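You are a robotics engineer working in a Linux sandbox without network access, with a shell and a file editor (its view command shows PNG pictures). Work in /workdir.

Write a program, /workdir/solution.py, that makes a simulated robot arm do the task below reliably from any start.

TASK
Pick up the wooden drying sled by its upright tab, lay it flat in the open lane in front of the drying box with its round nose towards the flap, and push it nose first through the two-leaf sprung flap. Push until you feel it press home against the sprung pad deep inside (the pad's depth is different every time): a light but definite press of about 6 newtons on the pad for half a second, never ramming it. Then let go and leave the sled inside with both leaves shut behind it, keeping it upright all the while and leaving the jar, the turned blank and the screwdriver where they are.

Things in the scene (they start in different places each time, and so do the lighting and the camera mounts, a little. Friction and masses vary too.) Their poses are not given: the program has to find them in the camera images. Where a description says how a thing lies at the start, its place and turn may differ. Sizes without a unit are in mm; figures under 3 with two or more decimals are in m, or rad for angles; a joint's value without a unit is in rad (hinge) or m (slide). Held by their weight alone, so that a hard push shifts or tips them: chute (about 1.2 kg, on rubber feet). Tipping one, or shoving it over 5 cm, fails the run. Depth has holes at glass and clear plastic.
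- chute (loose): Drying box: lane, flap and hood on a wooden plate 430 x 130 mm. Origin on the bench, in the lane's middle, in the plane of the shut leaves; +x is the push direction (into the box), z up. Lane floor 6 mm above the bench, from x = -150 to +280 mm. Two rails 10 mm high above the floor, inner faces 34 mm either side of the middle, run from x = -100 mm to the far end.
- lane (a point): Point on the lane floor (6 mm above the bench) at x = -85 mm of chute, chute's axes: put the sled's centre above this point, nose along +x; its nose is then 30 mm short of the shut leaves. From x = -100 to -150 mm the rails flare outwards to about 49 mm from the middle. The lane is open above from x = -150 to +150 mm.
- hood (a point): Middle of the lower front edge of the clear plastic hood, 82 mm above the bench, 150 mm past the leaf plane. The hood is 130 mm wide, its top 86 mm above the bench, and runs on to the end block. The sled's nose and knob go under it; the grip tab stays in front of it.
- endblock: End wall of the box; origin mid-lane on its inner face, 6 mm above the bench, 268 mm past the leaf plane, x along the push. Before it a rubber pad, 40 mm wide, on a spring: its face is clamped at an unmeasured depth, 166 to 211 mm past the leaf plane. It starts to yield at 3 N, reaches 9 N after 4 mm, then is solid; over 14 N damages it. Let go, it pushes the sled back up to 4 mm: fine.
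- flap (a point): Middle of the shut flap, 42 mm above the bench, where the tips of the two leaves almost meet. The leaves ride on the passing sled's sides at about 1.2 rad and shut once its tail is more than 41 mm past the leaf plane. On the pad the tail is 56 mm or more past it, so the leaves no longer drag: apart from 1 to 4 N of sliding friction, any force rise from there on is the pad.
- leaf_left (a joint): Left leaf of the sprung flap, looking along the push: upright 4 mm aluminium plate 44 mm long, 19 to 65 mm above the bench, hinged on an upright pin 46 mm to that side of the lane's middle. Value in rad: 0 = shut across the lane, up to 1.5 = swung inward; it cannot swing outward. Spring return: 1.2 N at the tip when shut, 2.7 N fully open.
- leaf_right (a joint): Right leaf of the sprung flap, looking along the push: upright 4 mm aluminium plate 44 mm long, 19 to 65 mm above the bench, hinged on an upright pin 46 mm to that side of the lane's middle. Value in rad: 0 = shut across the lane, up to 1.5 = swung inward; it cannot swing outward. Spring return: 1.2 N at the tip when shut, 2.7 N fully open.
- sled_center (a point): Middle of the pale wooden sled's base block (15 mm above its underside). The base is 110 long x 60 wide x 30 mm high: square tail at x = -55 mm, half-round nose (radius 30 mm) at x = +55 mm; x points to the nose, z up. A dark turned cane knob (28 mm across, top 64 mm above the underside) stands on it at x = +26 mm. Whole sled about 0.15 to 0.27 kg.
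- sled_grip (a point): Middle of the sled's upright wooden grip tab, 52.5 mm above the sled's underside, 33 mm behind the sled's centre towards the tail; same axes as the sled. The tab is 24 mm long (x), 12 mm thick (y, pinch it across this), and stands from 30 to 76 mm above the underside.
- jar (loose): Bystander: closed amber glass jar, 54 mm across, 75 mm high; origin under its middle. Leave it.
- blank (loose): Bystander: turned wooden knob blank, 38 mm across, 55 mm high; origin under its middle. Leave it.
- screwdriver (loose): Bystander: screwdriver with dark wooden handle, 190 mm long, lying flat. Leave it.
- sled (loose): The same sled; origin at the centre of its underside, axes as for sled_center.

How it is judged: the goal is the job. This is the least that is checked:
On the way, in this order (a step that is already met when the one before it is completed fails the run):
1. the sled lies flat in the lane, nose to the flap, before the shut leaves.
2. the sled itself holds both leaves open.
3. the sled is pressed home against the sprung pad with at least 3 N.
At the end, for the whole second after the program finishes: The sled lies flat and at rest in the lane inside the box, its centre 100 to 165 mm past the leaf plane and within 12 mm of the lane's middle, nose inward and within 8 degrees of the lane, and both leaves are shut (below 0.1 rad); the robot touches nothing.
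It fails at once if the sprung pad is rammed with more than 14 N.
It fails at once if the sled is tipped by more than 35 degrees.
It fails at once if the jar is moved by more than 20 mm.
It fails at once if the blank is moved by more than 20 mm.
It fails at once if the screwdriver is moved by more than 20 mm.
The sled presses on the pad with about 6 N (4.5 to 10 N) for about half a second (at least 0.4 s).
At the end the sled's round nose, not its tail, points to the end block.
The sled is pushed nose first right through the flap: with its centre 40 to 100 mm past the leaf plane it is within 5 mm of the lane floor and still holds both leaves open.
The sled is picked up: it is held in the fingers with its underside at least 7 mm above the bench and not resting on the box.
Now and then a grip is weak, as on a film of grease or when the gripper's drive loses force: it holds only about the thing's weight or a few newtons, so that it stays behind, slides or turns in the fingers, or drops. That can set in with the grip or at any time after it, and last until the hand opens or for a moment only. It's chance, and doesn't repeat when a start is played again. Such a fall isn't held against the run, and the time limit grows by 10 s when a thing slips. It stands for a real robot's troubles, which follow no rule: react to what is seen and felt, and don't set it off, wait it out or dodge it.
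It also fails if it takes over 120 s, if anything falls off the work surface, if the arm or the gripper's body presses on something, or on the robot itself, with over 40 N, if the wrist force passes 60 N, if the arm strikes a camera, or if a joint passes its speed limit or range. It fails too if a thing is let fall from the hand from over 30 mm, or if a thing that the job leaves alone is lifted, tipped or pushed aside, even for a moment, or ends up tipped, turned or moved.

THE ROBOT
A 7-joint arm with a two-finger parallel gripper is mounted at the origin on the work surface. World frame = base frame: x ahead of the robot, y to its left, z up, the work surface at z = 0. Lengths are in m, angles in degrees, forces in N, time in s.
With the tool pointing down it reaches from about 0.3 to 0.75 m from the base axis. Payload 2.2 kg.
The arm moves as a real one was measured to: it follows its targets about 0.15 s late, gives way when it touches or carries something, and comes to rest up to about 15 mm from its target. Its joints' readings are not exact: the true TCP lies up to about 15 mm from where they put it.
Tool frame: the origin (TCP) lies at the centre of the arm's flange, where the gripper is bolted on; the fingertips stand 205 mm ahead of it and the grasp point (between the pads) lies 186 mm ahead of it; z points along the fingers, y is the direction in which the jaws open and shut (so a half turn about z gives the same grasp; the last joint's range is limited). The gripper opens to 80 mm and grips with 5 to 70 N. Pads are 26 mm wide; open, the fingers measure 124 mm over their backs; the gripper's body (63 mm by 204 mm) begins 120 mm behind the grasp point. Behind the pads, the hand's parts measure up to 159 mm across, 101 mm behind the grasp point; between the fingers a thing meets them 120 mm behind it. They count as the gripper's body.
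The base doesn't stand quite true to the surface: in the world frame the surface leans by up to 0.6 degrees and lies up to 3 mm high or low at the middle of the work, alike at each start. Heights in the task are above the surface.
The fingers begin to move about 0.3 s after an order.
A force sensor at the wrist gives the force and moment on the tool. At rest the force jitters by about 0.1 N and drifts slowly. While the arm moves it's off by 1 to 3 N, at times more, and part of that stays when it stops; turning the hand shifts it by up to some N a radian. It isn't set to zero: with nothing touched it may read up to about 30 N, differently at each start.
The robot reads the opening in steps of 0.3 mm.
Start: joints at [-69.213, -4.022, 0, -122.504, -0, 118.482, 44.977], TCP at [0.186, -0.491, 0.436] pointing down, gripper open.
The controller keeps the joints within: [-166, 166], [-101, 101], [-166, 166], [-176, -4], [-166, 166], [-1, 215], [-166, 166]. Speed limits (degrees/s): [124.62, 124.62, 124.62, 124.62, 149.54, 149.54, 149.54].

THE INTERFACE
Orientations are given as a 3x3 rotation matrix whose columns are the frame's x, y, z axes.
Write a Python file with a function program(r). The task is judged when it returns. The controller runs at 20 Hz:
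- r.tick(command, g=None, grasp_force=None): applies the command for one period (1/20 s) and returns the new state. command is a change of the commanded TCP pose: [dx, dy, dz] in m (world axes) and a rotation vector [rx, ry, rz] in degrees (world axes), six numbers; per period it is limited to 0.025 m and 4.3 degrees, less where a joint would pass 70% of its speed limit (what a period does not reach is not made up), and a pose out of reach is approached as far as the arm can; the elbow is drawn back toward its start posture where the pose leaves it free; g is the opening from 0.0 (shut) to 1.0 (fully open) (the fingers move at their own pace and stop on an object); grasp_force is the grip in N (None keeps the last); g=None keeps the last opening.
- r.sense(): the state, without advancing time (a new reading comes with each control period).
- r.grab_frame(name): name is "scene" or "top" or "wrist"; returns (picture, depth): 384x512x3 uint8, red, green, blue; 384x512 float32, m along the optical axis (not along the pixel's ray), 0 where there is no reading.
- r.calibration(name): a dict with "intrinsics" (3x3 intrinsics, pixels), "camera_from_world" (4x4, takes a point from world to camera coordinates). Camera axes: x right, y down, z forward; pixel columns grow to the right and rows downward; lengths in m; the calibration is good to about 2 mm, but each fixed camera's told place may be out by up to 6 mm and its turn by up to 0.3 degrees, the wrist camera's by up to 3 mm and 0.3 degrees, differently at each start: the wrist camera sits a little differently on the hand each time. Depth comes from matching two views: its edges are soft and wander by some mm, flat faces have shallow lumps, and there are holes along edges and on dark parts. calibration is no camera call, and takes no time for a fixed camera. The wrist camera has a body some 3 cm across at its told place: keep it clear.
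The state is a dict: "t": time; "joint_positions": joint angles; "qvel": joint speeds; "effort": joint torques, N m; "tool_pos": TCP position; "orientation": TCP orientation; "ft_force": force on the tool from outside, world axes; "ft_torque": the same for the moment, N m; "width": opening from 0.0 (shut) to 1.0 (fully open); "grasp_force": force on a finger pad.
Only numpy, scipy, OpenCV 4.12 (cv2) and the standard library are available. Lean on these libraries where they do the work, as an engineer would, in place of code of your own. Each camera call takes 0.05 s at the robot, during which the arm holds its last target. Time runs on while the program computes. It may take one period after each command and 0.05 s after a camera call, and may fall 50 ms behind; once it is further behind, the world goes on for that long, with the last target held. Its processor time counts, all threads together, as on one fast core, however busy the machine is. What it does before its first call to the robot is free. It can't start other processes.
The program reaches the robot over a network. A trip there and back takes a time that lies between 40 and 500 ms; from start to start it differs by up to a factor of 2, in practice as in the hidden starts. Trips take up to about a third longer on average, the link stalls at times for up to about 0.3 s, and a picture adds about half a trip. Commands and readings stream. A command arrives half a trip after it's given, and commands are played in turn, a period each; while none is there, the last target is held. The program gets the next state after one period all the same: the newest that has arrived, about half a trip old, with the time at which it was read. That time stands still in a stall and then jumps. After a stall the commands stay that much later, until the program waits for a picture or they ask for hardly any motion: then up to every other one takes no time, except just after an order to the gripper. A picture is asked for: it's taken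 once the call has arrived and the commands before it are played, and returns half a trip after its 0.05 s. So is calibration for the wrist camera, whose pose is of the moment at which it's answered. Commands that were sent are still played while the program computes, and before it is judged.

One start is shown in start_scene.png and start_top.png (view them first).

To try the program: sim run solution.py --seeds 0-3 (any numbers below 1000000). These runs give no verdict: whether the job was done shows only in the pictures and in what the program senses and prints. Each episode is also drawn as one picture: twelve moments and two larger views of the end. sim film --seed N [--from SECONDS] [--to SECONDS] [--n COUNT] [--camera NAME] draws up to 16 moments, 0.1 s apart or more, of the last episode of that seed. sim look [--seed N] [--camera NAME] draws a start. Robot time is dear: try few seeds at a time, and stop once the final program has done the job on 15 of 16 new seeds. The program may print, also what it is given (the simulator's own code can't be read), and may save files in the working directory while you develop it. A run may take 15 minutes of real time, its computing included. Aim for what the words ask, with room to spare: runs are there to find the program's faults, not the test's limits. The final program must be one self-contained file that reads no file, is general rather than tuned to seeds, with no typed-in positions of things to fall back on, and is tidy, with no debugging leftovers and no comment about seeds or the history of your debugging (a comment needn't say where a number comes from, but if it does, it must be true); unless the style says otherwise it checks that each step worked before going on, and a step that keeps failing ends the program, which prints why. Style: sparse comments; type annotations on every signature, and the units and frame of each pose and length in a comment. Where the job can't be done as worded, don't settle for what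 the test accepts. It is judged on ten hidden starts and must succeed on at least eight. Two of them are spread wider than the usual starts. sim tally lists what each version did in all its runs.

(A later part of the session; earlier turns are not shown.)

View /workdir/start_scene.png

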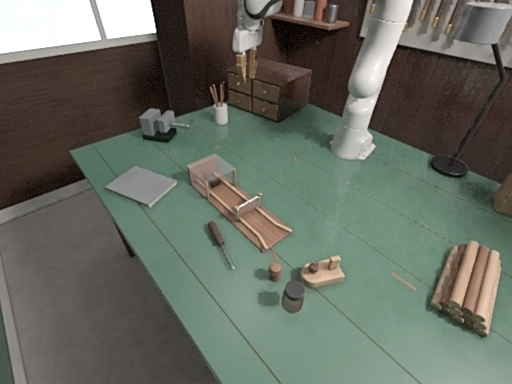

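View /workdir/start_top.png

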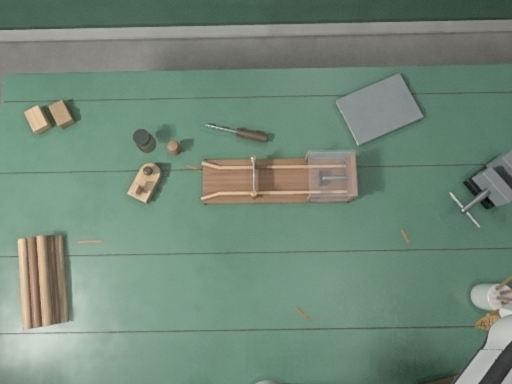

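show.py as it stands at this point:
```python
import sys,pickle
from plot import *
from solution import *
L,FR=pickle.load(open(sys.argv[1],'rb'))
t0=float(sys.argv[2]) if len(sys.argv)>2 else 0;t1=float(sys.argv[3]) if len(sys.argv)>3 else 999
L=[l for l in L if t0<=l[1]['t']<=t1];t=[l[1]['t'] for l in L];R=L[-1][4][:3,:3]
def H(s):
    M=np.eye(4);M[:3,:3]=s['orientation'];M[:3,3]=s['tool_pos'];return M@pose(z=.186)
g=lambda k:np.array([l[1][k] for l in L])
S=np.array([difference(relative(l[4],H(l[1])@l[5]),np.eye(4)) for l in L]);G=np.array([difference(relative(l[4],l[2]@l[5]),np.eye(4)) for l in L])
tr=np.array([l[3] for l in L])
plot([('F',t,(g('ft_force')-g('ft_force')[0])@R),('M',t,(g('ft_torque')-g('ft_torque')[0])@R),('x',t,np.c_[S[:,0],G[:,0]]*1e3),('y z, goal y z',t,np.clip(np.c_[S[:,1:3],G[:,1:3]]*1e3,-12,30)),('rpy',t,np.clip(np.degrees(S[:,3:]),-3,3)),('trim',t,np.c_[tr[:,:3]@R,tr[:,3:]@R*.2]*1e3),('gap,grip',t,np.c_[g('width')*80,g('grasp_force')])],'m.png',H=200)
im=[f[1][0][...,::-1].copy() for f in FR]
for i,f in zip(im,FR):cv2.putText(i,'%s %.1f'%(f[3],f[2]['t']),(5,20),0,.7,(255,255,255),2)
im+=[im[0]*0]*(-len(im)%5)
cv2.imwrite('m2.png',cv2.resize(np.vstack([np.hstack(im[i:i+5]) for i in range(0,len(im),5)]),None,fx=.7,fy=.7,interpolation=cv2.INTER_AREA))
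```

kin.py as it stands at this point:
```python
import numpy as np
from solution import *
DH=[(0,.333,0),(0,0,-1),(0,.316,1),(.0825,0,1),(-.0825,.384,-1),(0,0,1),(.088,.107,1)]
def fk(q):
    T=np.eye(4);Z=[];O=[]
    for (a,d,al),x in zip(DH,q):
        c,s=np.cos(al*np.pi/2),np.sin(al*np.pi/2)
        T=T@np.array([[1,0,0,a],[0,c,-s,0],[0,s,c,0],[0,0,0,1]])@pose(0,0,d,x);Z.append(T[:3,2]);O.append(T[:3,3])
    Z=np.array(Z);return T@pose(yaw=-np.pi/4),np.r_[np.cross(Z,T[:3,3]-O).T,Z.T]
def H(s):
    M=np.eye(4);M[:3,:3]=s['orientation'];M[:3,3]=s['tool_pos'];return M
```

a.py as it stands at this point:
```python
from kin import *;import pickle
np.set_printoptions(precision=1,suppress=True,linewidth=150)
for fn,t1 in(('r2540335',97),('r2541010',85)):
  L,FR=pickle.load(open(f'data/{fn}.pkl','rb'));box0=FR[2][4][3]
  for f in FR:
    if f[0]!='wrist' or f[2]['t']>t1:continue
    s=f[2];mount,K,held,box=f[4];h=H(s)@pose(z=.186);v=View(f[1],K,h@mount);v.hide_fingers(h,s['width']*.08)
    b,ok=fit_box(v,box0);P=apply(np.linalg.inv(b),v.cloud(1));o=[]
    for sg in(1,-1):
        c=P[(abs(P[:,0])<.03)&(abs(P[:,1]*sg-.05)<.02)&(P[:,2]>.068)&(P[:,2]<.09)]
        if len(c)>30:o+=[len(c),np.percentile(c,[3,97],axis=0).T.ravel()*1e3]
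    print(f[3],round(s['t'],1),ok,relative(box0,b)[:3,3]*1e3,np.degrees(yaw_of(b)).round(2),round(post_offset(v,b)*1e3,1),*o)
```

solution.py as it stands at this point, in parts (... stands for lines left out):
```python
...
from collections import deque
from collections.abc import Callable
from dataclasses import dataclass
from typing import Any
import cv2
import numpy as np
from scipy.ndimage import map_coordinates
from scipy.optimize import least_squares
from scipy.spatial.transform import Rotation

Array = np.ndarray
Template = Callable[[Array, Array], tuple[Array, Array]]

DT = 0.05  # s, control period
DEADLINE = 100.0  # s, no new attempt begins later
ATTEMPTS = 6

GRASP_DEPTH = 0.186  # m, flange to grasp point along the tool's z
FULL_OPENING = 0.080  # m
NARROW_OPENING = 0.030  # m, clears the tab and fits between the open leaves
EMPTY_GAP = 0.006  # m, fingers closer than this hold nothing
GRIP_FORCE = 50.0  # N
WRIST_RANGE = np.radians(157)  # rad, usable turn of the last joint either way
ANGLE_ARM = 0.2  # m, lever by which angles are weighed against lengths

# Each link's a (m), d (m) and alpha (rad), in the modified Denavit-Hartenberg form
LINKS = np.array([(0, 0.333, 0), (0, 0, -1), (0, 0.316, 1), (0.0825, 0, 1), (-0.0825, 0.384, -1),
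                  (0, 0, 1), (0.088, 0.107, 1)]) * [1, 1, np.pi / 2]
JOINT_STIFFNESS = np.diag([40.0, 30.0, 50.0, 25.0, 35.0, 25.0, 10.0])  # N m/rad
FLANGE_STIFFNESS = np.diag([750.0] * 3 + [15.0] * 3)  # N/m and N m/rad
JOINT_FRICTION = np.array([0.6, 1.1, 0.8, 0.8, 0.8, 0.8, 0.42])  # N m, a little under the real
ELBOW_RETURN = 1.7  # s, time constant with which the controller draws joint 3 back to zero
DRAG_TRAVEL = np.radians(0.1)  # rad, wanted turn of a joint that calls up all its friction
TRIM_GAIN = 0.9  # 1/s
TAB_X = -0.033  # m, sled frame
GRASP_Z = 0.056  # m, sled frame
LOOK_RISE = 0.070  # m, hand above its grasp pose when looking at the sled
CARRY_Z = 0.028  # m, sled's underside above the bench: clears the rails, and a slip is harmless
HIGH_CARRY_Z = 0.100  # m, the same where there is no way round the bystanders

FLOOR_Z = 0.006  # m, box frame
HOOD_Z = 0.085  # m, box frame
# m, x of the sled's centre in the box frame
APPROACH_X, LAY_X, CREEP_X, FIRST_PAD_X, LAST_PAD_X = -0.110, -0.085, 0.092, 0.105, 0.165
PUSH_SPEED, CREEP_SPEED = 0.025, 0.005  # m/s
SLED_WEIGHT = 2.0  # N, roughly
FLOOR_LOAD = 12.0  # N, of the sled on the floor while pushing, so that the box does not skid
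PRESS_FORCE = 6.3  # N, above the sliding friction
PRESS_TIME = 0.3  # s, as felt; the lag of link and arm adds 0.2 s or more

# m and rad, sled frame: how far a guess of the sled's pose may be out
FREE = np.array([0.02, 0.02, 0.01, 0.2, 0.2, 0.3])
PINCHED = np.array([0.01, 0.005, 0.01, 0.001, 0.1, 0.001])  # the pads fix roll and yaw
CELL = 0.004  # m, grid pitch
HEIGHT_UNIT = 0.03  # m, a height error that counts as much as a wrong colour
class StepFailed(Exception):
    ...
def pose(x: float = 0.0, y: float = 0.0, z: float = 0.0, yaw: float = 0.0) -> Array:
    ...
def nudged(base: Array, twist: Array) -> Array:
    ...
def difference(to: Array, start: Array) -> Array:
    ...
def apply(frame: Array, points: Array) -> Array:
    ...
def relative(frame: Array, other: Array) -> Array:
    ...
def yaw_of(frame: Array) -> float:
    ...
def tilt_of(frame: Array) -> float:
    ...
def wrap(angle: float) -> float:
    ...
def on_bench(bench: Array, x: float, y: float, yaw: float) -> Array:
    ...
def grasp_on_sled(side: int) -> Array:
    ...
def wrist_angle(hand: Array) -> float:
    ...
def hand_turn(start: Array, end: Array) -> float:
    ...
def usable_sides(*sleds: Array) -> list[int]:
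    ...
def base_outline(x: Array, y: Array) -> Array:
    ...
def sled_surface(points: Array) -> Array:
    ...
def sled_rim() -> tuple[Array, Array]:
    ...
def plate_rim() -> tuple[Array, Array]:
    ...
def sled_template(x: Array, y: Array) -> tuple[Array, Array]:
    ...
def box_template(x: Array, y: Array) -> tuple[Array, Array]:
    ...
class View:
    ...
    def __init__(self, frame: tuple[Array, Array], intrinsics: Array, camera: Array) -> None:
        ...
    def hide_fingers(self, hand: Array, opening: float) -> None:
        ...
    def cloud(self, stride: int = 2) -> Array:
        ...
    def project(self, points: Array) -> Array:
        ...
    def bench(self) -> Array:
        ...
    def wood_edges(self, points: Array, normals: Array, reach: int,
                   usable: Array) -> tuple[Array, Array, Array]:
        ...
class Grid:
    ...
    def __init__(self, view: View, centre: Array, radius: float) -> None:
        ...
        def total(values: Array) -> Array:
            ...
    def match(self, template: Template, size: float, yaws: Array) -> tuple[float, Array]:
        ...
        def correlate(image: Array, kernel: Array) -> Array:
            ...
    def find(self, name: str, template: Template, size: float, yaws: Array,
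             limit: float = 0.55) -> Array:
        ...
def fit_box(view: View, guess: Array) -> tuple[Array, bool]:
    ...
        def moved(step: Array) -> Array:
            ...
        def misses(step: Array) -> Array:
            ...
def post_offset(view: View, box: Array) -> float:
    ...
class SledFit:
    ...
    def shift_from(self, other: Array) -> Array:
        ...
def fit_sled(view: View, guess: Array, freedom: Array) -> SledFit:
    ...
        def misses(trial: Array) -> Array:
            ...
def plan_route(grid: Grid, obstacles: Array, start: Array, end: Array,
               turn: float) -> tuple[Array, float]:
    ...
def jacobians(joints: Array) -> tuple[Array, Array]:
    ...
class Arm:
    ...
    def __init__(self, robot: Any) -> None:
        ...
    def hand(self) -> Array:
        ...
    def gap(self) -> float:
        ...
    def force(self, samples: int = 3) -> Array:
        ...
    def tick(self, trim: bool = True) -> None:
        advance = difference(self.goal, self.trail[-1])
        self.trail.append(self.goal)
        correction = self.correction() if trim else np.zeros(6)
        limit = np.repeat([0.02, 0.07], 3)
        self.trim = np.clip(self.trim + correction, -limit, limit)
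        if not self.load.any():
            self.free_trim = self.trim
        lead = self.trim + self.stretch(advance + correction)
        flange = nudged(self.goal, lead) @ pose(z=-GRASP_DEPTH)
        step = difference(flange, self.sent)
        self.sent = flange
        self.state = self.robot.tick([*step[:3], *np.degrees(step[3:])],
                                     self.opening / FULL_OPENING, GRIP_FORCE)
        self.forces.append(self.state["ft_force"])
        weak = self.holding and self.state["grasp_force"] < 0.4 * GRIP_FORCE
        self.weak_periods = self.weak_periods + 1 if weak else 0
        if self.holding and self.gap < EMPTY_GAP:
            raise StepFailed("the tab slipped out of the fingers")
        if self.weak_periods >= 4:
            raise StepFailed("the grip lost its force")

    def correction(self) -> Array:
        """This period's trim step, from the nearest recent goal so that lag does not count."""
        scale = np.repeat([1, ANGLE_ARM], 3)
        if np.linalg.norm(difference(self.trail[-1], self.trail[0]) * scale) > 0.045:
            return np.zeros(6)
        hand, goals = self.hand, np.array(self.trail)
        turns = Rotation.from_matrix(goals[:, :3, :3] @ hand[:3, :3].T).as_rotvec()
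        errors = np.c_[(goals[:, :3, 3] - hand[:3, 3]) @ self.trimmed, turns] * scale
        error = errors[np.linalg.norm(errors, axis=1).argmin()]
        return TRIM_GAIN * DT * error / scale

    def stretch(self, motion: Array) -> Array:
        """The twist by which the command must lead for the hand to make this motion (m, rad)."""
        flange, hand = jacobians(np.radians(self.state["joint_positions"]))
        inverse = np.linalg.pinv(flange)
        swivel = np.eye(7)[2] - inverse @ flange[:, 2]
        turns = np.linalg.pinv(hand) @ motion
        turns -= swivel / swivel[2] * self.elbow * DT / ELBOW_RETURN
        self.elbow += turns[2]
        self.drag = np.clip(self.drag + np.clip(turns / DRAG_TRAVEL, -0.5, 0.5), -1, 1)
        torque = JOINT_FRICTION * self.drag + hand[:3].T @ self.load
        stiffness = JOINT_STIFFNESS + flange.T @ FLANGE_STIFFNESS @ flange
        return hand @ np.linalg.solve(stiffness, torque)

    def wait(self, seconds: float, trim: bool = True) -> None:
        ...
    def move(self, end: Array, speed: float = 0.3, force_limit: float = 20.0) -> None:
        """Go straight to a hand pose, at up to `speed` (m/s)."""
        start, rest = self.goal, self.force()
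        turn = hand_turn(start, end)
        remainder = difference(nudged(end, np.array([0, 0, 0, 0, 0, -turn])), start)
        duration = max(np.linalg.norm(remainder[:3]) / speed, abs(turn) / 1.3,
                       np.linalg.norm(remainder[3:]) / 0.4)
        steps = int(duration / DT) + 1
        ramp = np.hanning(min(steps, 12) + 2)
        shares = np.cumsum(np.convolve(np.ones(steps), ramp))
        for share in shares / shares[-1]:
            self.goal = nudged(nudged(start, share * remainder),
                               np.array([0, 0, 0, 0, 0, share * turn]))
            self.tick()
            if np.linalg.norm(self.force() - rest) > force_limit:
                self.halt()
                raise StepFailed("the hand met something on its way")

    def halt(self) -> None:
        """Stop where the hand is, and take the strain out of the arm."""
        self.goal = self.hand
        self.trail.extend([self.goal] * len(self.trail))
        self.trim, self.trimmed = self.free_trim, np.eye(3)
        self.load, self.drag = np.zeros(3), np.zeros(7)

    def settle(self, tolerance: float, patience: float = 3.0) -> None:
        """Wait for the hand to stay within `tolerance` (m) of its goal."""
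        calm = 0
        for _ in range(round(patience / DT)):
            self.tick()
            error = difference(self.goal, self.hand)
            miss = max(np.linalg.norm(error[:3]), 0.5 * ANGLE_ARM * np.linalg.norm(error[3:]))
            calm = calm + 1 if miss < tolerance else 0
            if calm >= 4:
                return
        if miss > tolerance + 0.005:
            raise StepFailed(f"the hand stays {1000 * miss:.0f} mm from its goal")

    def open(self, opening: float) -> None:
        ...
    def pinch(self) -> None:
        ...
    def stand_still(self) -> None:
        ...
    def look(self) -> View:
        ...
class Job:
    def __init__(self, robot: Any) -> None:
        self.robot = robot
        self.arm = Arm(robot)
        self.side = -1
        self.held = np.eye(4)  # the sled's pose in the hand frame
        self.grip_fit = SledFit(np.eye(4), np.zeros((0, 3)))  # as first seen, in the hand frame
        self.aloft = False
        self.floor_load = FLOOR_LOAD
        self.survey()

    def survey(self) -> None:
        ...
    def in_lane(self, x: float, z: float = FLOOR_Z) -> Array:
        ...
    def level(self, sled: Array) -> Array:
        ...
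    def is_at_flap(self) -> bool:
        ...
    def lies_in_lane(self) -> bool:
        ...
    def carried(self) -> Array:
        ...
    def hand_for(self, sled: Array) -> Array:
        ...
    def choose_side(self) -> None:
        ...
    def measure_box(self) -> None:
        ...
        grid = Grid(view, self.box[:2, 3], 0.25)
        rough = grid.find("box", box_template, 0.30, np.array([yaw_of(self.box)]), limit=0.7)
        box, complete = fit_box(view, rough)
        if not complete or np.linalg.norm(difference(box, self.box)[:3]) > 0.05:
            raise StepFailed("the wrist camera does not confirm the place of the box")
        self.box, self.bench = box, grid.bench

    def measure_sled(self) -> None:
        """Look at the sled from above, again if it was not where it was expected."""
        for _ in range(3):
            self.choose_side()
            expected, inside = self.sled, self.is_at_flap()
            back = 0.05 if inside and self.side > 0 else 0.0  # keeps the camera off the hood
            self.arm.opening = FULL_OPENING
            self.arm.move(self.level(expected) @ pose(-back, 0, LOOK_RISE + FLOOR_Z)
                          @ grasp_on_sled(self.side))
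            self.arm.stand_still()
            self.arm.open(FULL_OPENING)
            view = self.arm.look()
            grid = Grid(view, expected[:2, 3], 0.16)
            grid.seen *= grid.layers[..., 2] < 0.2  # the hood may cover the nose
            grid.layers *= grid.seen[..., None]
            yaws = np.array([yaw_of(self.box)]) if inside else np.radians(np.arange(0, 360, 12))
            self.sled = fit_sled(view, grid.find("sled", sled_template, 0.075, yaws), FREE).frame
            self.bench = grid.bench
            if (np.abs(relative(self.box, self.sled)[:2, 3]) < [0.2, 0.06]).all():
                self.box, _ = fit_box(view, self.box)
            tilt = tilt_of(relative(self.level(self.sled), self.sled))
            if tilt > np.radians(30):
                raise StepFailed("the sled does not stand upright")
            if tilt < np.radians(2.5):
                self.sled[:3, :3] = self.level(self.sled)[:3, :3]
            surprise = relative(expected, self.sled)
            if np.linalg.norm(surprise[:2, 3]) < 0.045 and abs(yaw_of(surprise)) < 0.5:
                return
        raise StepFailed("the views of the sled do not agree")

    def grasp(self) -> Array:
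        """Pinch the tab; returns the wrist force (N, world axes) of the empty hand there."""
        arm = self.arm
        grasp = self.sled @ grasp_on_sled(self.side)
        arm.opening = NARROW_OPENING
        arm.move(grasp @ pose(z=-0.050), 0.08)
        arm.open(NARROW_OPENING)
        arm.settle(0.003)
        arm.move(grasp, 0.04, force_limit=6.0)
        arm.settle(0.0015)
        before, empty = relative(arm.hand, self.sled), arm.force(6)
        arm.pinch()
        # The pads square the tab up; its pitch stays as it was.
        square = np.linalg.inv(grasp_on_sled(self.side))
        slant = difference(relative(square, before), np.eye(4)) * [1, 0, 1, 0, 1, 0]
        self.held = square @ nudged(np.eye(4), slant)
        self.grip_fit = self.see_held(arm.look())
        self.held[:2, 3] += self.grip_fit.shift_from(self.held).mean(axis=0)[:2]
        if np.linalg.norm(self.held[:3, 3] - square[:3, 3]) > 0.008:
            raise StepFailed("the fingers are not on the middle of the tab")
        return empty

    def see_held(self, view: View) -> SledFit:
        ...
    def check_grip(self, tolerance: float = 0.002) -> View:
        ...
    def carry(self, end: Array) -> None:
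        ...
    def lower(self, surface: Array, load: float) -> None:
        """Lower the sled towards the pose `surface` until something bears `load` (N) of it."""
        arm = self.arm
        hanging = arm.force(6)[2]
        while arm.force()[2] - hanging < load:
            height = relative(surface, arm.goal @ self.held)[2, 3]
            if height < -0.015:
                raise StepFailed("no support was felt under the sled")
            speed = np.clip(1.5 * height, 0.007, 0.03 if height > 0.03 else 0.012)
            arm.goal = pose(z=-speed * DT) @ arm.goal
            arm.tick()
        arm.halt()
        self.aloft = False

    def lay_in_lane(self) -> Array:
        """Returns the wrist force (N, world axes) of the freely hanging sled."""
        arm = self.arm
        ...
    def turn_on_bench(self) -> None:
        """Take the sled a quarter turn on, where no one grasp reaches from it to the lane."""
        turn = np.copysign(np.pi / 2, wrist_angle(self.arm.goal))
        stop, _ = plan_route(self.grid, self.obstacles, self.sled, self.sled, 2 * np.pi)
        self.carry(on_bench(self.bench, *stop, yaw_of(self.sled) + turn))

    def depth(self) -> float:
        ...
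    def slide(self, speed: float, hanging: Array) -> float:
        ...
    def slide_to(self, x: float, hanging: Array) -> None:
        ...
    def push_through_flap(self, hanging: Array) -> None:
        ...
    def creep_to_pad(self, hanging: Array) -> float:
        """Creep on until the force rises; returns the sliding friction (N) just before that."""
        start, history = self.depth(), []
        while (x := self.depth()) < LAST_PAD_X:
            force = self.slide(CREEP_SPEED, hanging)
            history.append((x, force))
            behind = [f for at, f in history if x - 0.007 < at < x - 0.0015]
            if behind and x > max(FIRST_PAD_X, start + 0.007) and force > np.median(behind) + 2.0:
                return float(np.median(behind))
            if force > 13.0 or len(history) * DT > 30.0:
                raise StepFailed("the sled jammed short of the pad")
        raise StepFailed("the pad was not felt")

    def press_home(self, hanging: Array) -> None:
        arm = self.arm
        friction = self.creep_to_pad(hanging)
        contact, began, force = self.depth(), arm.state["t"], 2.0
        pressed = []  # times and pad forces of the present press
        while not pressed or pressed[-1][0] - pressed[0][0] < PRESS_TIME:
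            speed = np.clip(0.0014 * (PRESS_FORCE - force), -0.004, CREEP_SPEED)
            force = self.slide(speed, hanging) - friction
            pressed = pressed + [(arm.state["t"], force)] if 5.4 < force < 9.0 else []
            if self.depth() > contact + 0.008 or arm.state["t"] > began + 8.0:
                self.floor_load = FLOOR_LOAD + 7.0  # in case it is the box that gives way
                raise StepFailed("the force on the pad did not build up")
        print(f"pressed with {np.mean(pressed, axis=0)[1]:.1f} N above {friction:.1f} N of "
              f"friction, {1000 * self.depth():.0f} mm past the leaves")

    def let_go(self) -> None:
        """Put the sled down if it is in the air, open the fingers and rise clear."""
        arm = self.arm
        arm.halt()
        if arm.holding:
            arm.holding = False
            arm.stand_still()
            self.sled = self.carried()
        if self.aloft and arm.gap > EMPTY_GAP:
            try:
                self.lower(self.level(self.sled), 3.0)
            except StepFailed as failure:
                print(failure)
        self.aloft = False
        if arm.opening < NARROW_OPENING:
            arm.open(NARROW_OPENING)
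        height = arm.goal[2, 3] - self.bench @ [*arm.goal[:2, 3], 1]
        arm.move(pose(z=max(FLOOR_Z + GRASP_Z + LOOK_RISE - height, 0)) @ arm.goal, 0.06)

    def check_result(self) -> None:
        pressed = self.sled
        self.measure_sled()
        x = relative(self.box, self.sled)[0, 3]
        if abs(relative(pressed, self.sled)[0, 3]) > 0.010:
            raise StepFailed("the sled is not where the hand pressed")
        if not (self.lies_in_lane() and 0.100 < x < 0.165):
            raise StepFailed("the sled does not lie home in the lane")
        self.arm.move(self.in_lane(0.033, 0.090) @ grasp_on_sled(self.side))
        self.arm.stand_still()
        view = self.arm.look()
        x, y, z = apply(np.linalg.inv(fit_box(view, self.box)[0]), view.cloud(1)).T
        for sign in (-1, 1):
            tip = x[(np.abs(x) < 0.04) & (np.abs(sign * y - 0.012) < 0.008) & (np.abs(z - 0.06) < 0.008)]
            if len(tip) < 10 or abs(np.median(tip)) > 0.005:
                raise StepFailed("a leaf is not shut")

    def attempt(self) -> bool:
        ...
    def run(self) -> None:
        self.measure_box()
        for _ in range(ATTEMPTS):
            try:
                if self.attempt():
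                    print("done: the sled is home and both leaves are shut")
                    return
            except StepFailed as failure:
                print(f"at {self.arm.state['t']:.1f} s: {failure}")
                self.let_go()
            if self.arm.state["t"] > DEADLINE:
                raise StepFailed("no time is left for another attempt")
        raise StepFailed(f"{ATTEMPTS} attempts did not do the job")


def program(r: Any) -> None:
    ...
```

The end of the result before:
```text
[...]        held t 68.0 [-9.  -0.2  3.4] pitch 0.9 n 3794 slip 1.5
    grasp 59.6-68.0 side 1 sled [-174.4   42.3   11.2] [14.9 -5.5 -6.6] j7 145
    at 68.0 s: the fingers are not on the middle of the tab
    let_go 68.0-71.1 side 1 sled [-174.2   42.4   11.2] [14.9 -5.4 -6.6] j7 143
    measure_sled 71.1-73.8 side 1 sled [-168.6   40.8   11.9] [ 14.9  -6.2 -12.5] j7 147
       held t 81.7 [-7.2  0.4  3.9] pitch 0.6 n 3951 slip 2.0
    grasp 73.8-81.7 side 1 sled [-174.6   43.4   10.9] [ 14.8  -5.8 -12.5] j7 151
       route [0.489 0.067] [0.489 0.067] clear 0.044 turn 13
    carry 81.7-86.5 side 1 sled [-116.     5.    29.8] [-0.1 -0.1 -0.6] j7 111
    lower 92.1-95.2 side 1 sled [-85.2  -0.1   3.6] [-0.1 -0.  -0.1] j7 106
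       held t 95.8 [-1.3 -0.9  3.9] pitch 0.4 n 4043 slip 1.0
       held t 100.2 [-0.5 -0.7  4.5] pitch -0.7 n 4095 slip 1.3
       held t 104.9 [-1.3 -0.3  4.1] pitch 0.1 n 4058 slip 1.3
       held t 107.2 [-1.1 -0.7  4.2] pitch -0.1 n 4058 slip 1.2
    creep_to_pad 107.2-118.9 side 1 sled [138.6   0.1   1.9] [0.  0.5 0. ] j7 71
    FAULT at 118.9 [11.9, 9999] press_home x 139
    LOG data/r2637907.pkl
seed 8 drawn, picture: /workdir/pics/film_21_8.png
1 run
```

```bash
cd /workdir; python3 show.py data/r2611097.pkl 15 62; cp m.png ma.png; cp m2.png ma2.png; python3 show.py data/r2637907.pkl 22 96
```

View /workdir/ma2.png

View /workdir/ma.png

View /workdir/m2.png

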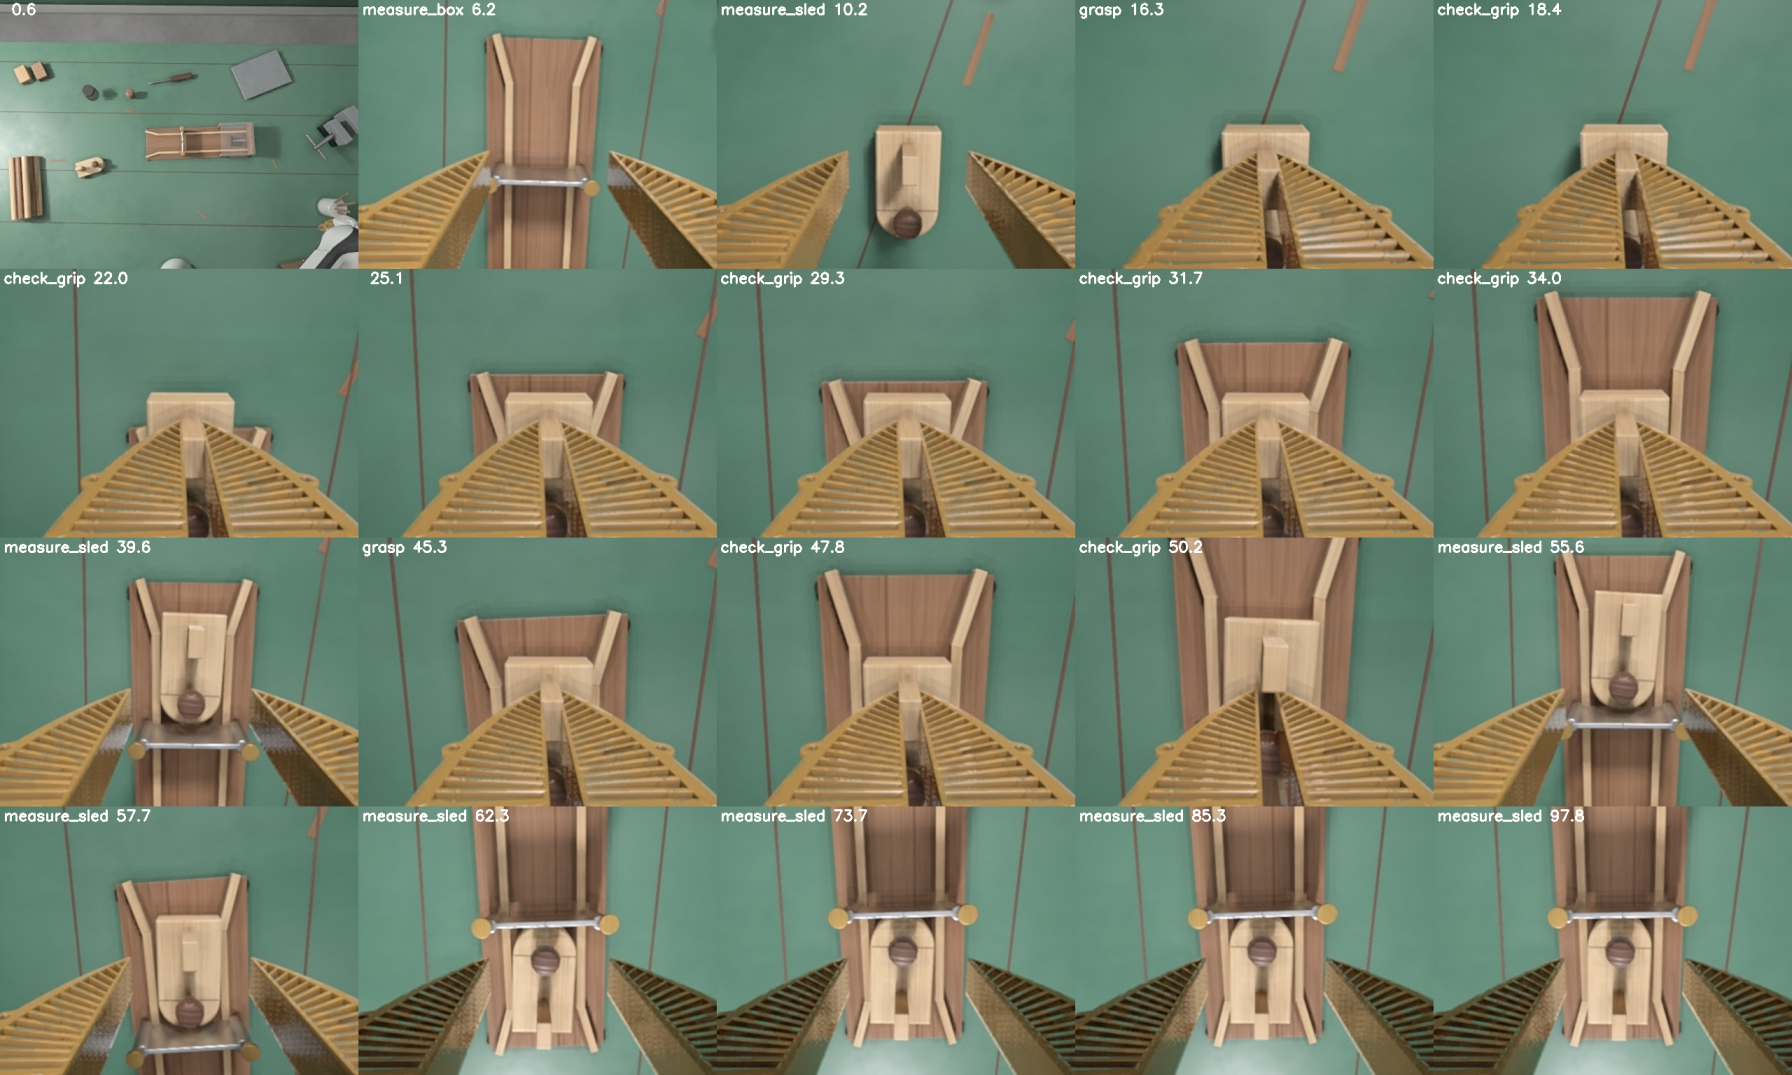

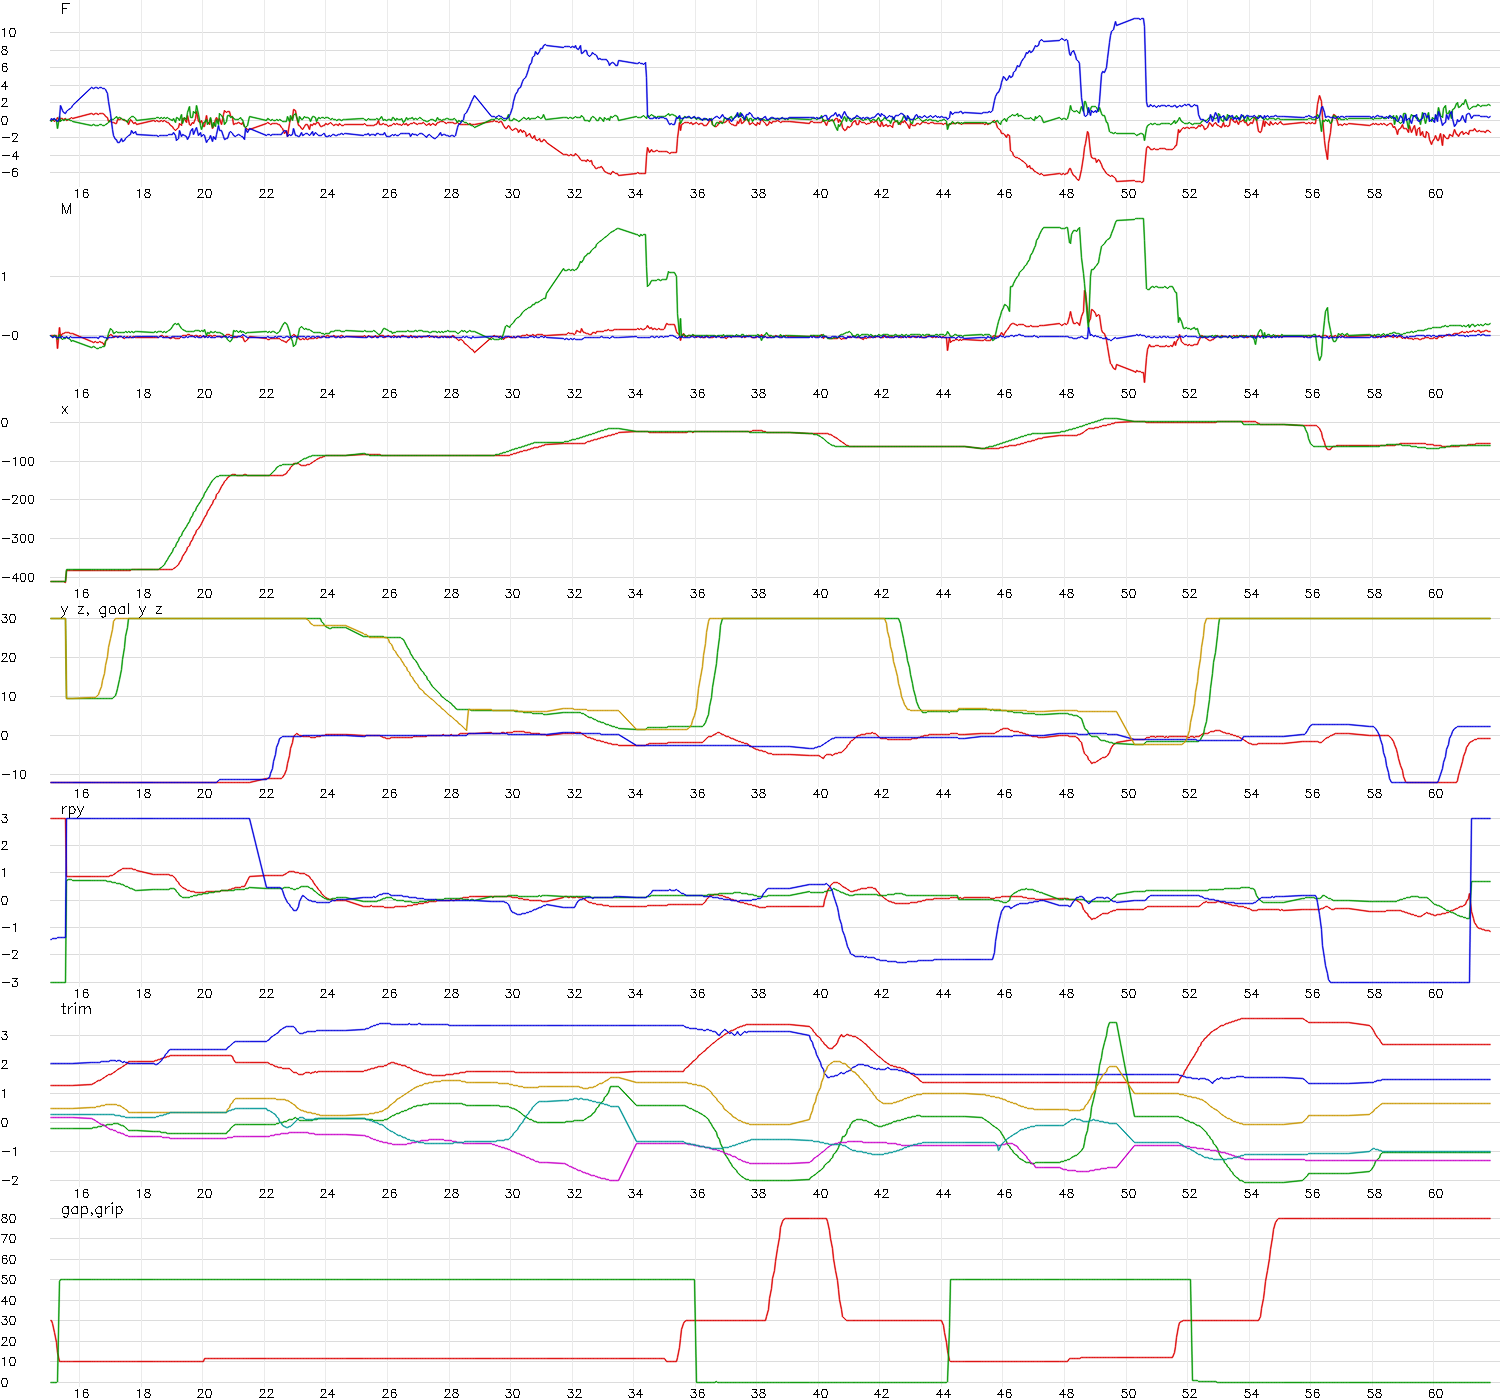

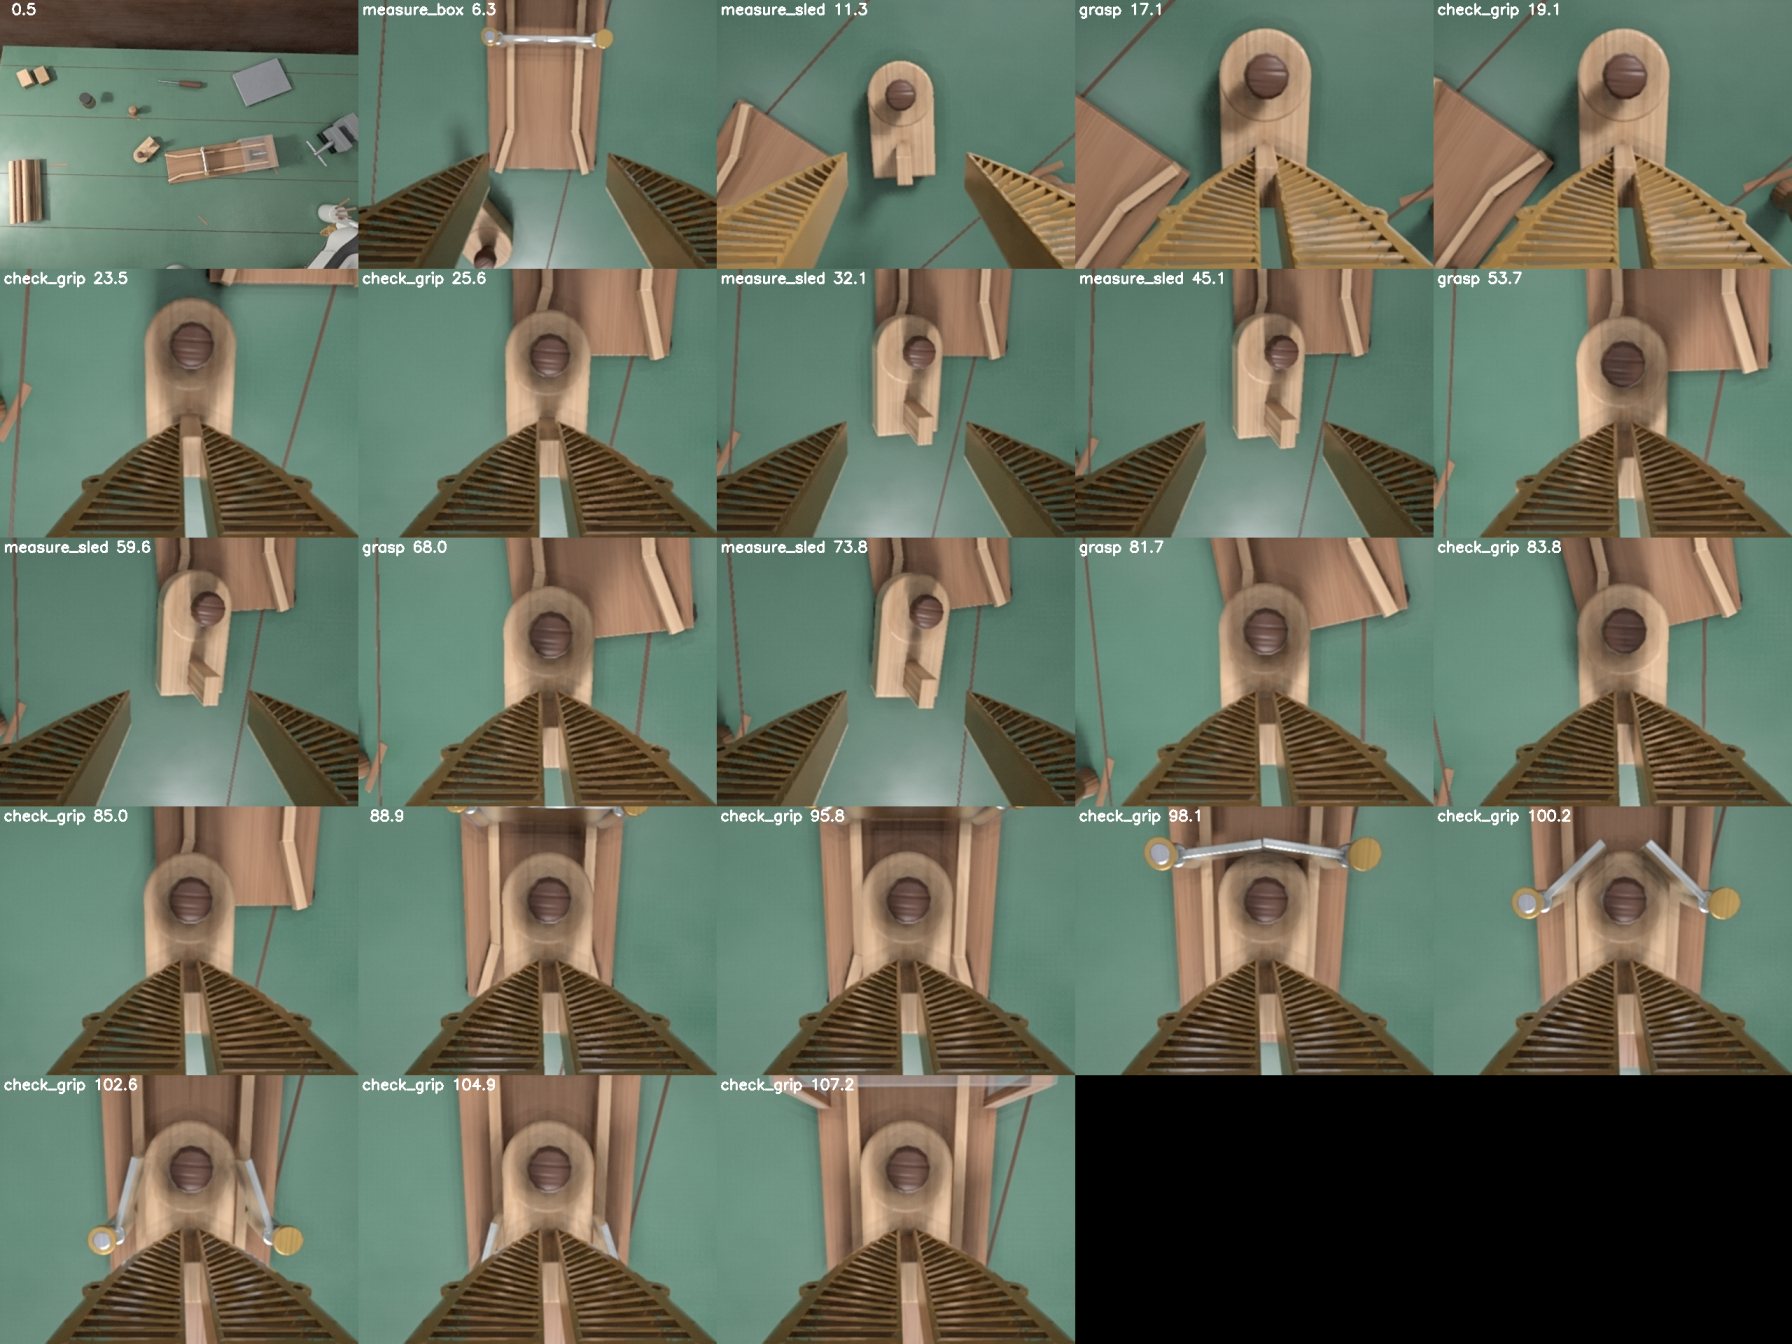

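```bash
cd /workdir; python3 - <<'E'
s=open('solution.py').read()
def rep(a,b):
    global s
    assert s.count(a)==1,a
    s=s.replace(a,b)
def between(a,b,new):
    global s
    i=s.index(a);j=s.index(b,i);s=s[:i]+new+s[j:]
rep('DEADLINE = 100.0  # s, no new attempt begins later','LAST_START = 108.0  # s, no new attempt begins later\nLAST_REPEAT = 92.0  # s, the same once the pad has been pressed')
rep('''APPROACH_X, LAY_X, CREEP_X, FIRST_PAD_X, LAST_PAD_X = -0.110, -0.085, 0.092, 0.105, 0.165
''','''APPROACH_X, LAY_X, CREEP_X, FIRST_PAD_X = -0.110, -0.085, 0.092, 0.105
LAST_HAND_X = 0.133  # m, box frame: any further and the fingers near the hood
''')
rep('''        step = difference(flange, self.sent)
        self.sent = flange
''','''        step = difference(flange, self.sent)
        step /= max(1, np.linalg.norm(step[:3]) / 0.022, np.linalg.norm(step[3:]) / 0.07)
        self.sent = nudged(self.sent, step)
''')
rep('abs(turn) / 1.3','abs(turn) / 1.15')
rep('''                self.halt()
                raise StepFailed("the hand met''','''                raise StepFailed("the hand met''')
between('    def halt(','    def settle(','''    def halt(self) -> None:
        """Return to where the hand was last seen, and take the strain out of the arm."""
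        place = self.hand
        self.trim, self.trimmed, self.load = self.free_trim, np.eye(3), np.zeros(3)
        if np.linalg.norm(difference(place, self.goal) * TWIST_SCALE) > 0.02:
            self.move(place, 0.15, force_limit=np.inf)
        self.goal, self.drag = place, np.zeros(7)
        self.trail.extend([place] * len(self.trail))

''')
rep('ANGLE_ARM = 0.2  # m, lever by which angles are weighed against lengths','TWIST_SCALE = np.repeat([1, 0.2], 3)  # weighs the angles of a twist by a lever of 0.2 m')
between('        scale = np.repeat([1, ANGLE_ARM], 3)','    def stretch','''        if np.linalg.norm(difference(self.trail[-1], self.trail[0]) * TWIST_SCALE) > 0.045:
            return np.zeros(6)
        hand, goals = self.hand, np.array(self.trail)
        turns = Rotation.from_matrix(goals[:, :3, :3] @ hand[:3, :3].T).as_rotvec()
        errors = np.c_[(goals[:, :3, 3] - hand[:3, 3]) @ self.trimmed, turns]
        return TRIM_GAIN * DT * errors[np.linalg.norm(errors * TWIST_SCALE, axis=1).argmin()]

''')
rep('''            error = difference(self.goal, self.hand)
            miss = max(np.linalg.norm(error[:3]), 0.5 * ANGLE_ARM * np.linalg.norm(error[3:]))''','''            error = difference(self.goal, self.hand) * TWIST_SCALE
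            miss = max(np.linalg.norm(error[:3]), 0.5 * np.linalg.norm(error[3:]))''')
rep('''# Route
''','''def find_sled(view: View, grid: Grid, yaws: Array) -> Array:
    """The sled's pose in a close view; it points about along one of `yaws` or opposite to it."""
    rough = grid.find("sled", sled_template, 0.075, yaws)
    fits = [fit_sled(view, rough @ pose(yaw=flip), FREE) for flip in (0.0, np.pi)]
    return max(fits, key=lambda fit: (fit.support[:, 2] > 0.055).sum()).frame


# Route
''')
between('            yaws = np.array([yaw_of(self.box)]) if inside','            self.bench = grid.bench','''            spread = np.radians([0] if inside else np.arange(-60, 61, 12))
            self.sled = find_sled(view, grid, yaw_of(self.box if inside else expected) + spread)
''')
between('            tilt = tilt_of(relative(self.level','            surprise =','''            if tilt_of(self.sled) > np.radians(30):
                raise StepFailed("the sled does not stand upright")
''')
rep('''            surprise = relative(expected, self.sled)
''','''            if not self.map_aligned:
                self.grid.corner = self.grid.corner + (self.sled - expected)[:2, 3]
                self.map_aligned = True
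            surprise = relative(expected, self.sled)
''')
rep('''        self.floor_load = FLOOR_LOAD
''','''        self.map_aligned = False  # whether the overhead map is shifted to the arm's readings
        self.last_start = LAST_START
        self.floor_load = FLOOR_LOAD
''')
between('        grasp = self.sled @ grasp_on_sled','        arm.settle(0.003)','''        level = self.level(self.sled)
        roll, pitch = difference(relative(level, self.sled), np.eye(4))[3:5]
        # The pads square the tab up in roll and yaw, so the hand follows only a clear pitch.
        pitch *= abs(pitch) > np.radians(2.5)
        grasp = nudged(level, np.r_[0, 0, 0, pitch * level[:3, 1]]) @ grasp_on_sled(self.side)
        grasp[:3, 3] = apply(self.sled, np.array([TAB_X, 0, GRASP_Z + 0.02 * abs(roll)]))
        arm.opening = NARROW_OPENING + 0.04 * abs(roll)
        arm.move(grasp @ pose(z=-0.050), 0.08)
        arm.open(arm.opening)
''')
between('        before, empty =','        return empty','''        empty = arm.force(6)
        arm.pinch()
        square = self.held = np.linalg.inv(grasp_on_sled(self.side))
        self.grip_fit = self.see_held(arm.look())
        offset = self.grip_fit.shift_from(square).mean(axis=0)
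        if np.linalg.norm(offset) > 0.011:
            raise StepFailed("the fingers are not on the middle of the tab")
        self.held = pose(*offset) @ square
''')
rep('''        turn = np.copysign(np.pi / 2, wrist_angle(self.arm.goal))
''','')
rep('yaw_of(self.sled) + turn))','yaw_of(self.sled) - np.pi / 2))')
rep('''        while (x := self.depth()) < LAST_PAD_X:
            force = self.slide(CREEP_SPEED, hanging)
''','''        while relative(self.box, self.arm.hand)[0, 3] < LAST_HAND_X:
            force, x = self.slide(CREEP_SPEED, hanging), self.depth()
''')
rep('''        print(f"pressed with''','''        self.last_start = LAST_REPEAT
        print(f"pressed with''')
rep('''        arm.halt()
        if arm.holding:
            arm.holding = False
            arm.stand_still()
            self.sled = self.carried()
''','''        held_on, arm.holding = arm.holding, False
        arm.halt()
        if held_on:
            arm.stand_still()
            self.sled = self.carried()
''')
rep('> DEADLINE:','> self.last_start:')
open('solution.py','w').write(s)
E
cat > a.py <<'E'
from kin import *;import pickle,glob
np.set_printoptions(precision=1,suppress=True,linewidth=150)
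for fn in sorted(glob.glob('data/r*.pkl')):
  L,FR=pickle.load(open(fn,'rb'));o=[]
  for f in FR:
    if f[3]!='measure_sled':continue
    s=f[2];mount,K,held,box=f[4];h=H(s)@pose(z=.186);v=View(f[1],K,h@mount);v.hide_fingers(h,s['width']*.08)
    g=Grid(v,h[:2,3],.16);g.seen*=g.layers[...,2]<.2;g.layers*=g.seen[...,None]
    try:
        r=g.find('s',sled_template,.075,yaw_of(h)+np.radians(np.arange(-60,61,12)),9);m=g.match(sled_template,.075,[yaw_of(r)])[0]
        fits=[fit_sled(v,r@pose(yaw=a),FREE) for a in(0,np.pi)];n=[int((x.support[:,2]>.055).sum()) for x in fits];b=relative(box,fits[np.argmax(n)].frame)
        o.append('%.0fs m%.2f %s x%.0f yaw%.0f'%(s['t'],m,n,b[0,3]*1e3,np.degrees(yaw_of(b))))
    except StepFailed as e:o.append('%.0fs %s'%(s['t'],e))
  print(fn,' | '.join(o))
E
OMP_NUM_THREADS=1 python3 a.py
```

```text
data/r2540335.pkl 9s m0.16 [172, 431] x-346 yaw-9 | 33s m0.27 [158, 395] x-84 yaw-1 | 46s m0.27 [163, 411] x-84 yaw-1 | 86s m0.25 [166, 406] x130 yaw-1
data/r2541010.pkl 10s m0.14 [172, 387] x-298 yaw-149 | 34s m0.28 [156, 419] x-83 yaw-1 | 74s m0.25 [157, 412] x117 yaw0 | 75s m0.25 [187, 440] x118 yaw1 | 99s m0.33 [170, 465] x-104 yaw-8 | 103s m0.48 [467, 195] x-110 yaw-9
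data/r2582761.pkl 10s m0.17 [178, 443] x-344 yaw-9 | 66s m0.28 [156, 365] x136 yaw-0
data/r2582887.pkl 11s m0.14 [160, 416] x-297 yaw-149 | 67s m0.28 [153, 406] x131 yaw-0
data/r2582942.pkl 10s m0.15 [165, 390] x-286 yaw130 | 68s m0.32 [139, 380] x141 yaw1
data/r2592493.pkl 11s m0.15 [185, 412] x-162 yaw-6 | 61s m0.28 [154, 405] x123 yaw0
data/r2592508.pkl 10s m0.17 [165, 407] x-381 yaw15 | 60s m0.37 [25, 191] x141 yaw27
data/r2592945.pkl 10s m0.15 [169, 472] x-440 yaw-117 | 67s m0.37 [38, 237] x145 yaw10
data/r2593015.pkl 12s m0.14 [183, 434] x-410 yaw-150 | 73s m0.37 [29, 173] x145 yaw-36
data/r2597583.pkl 9s m0.15 [154, 349] x-89 yaw32 | 58s m0.37 [84, 299] x143 yaw0
data/r2597844.pkl 10s m0.15 [162, 397] x-234 yaw-142 | 62s m0.36 [101, 298] x140 yaw-1
data/r2598028.pkl 10s m0.16 [164, 410] x-237 yaw-56 | 58s m0.27 [152, 371] x121 yaw0
data/r2598627.pkl 11s m0.14 [169, 480] x-483 yaw-122 | 65s m0.30 [140, 366] x129 yaw-0
data/r2611097.pkl 10s m0.17 [163, 418] x-381 yaw15 | 40s m0.29 [153, 379] x-59 yaw-2 | 56s m0.31 [163, 457] x-54 yaw-3 | 58s m0.37 [156, 398] x-58 yaw-3 | 62s m0.33 [404, 165] x-61 yaw-3 | 74s m0.35 [388, 164] x-61 yaw-3 | 85s m0.33 [368, 173] x-60 yaw-3 | 98s m0.35 [413, 195] x-61 yaw-2
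data/r2619014.pkl 10s m0.15 [173, 468] x-440 yaw-117 | 21s m0.14 [156, 381] x-439 yaw-117 | 47s m0.26 [142, 364] x-102 yaw1 | 85s m0.37 [36, 222] x141 yaw25
data/r2625943.pkl 13s m0.11 [374, 181] x-407 yaw-151 | 74s m0.40 [236, 13] x151 yaw0
data/r2637907.pkl 11s m0.12 [374, 157] x-226 yaw-143 | 32s m0.50 [564, 219] x-168 yaw-2 | 45s m0.49 [608, 232] x-168 yaw-3 | 60s m0.48 [567, 242] x-167 yaw-7 | 74s m0.52 [614, 228] x-169 yaw-13
```

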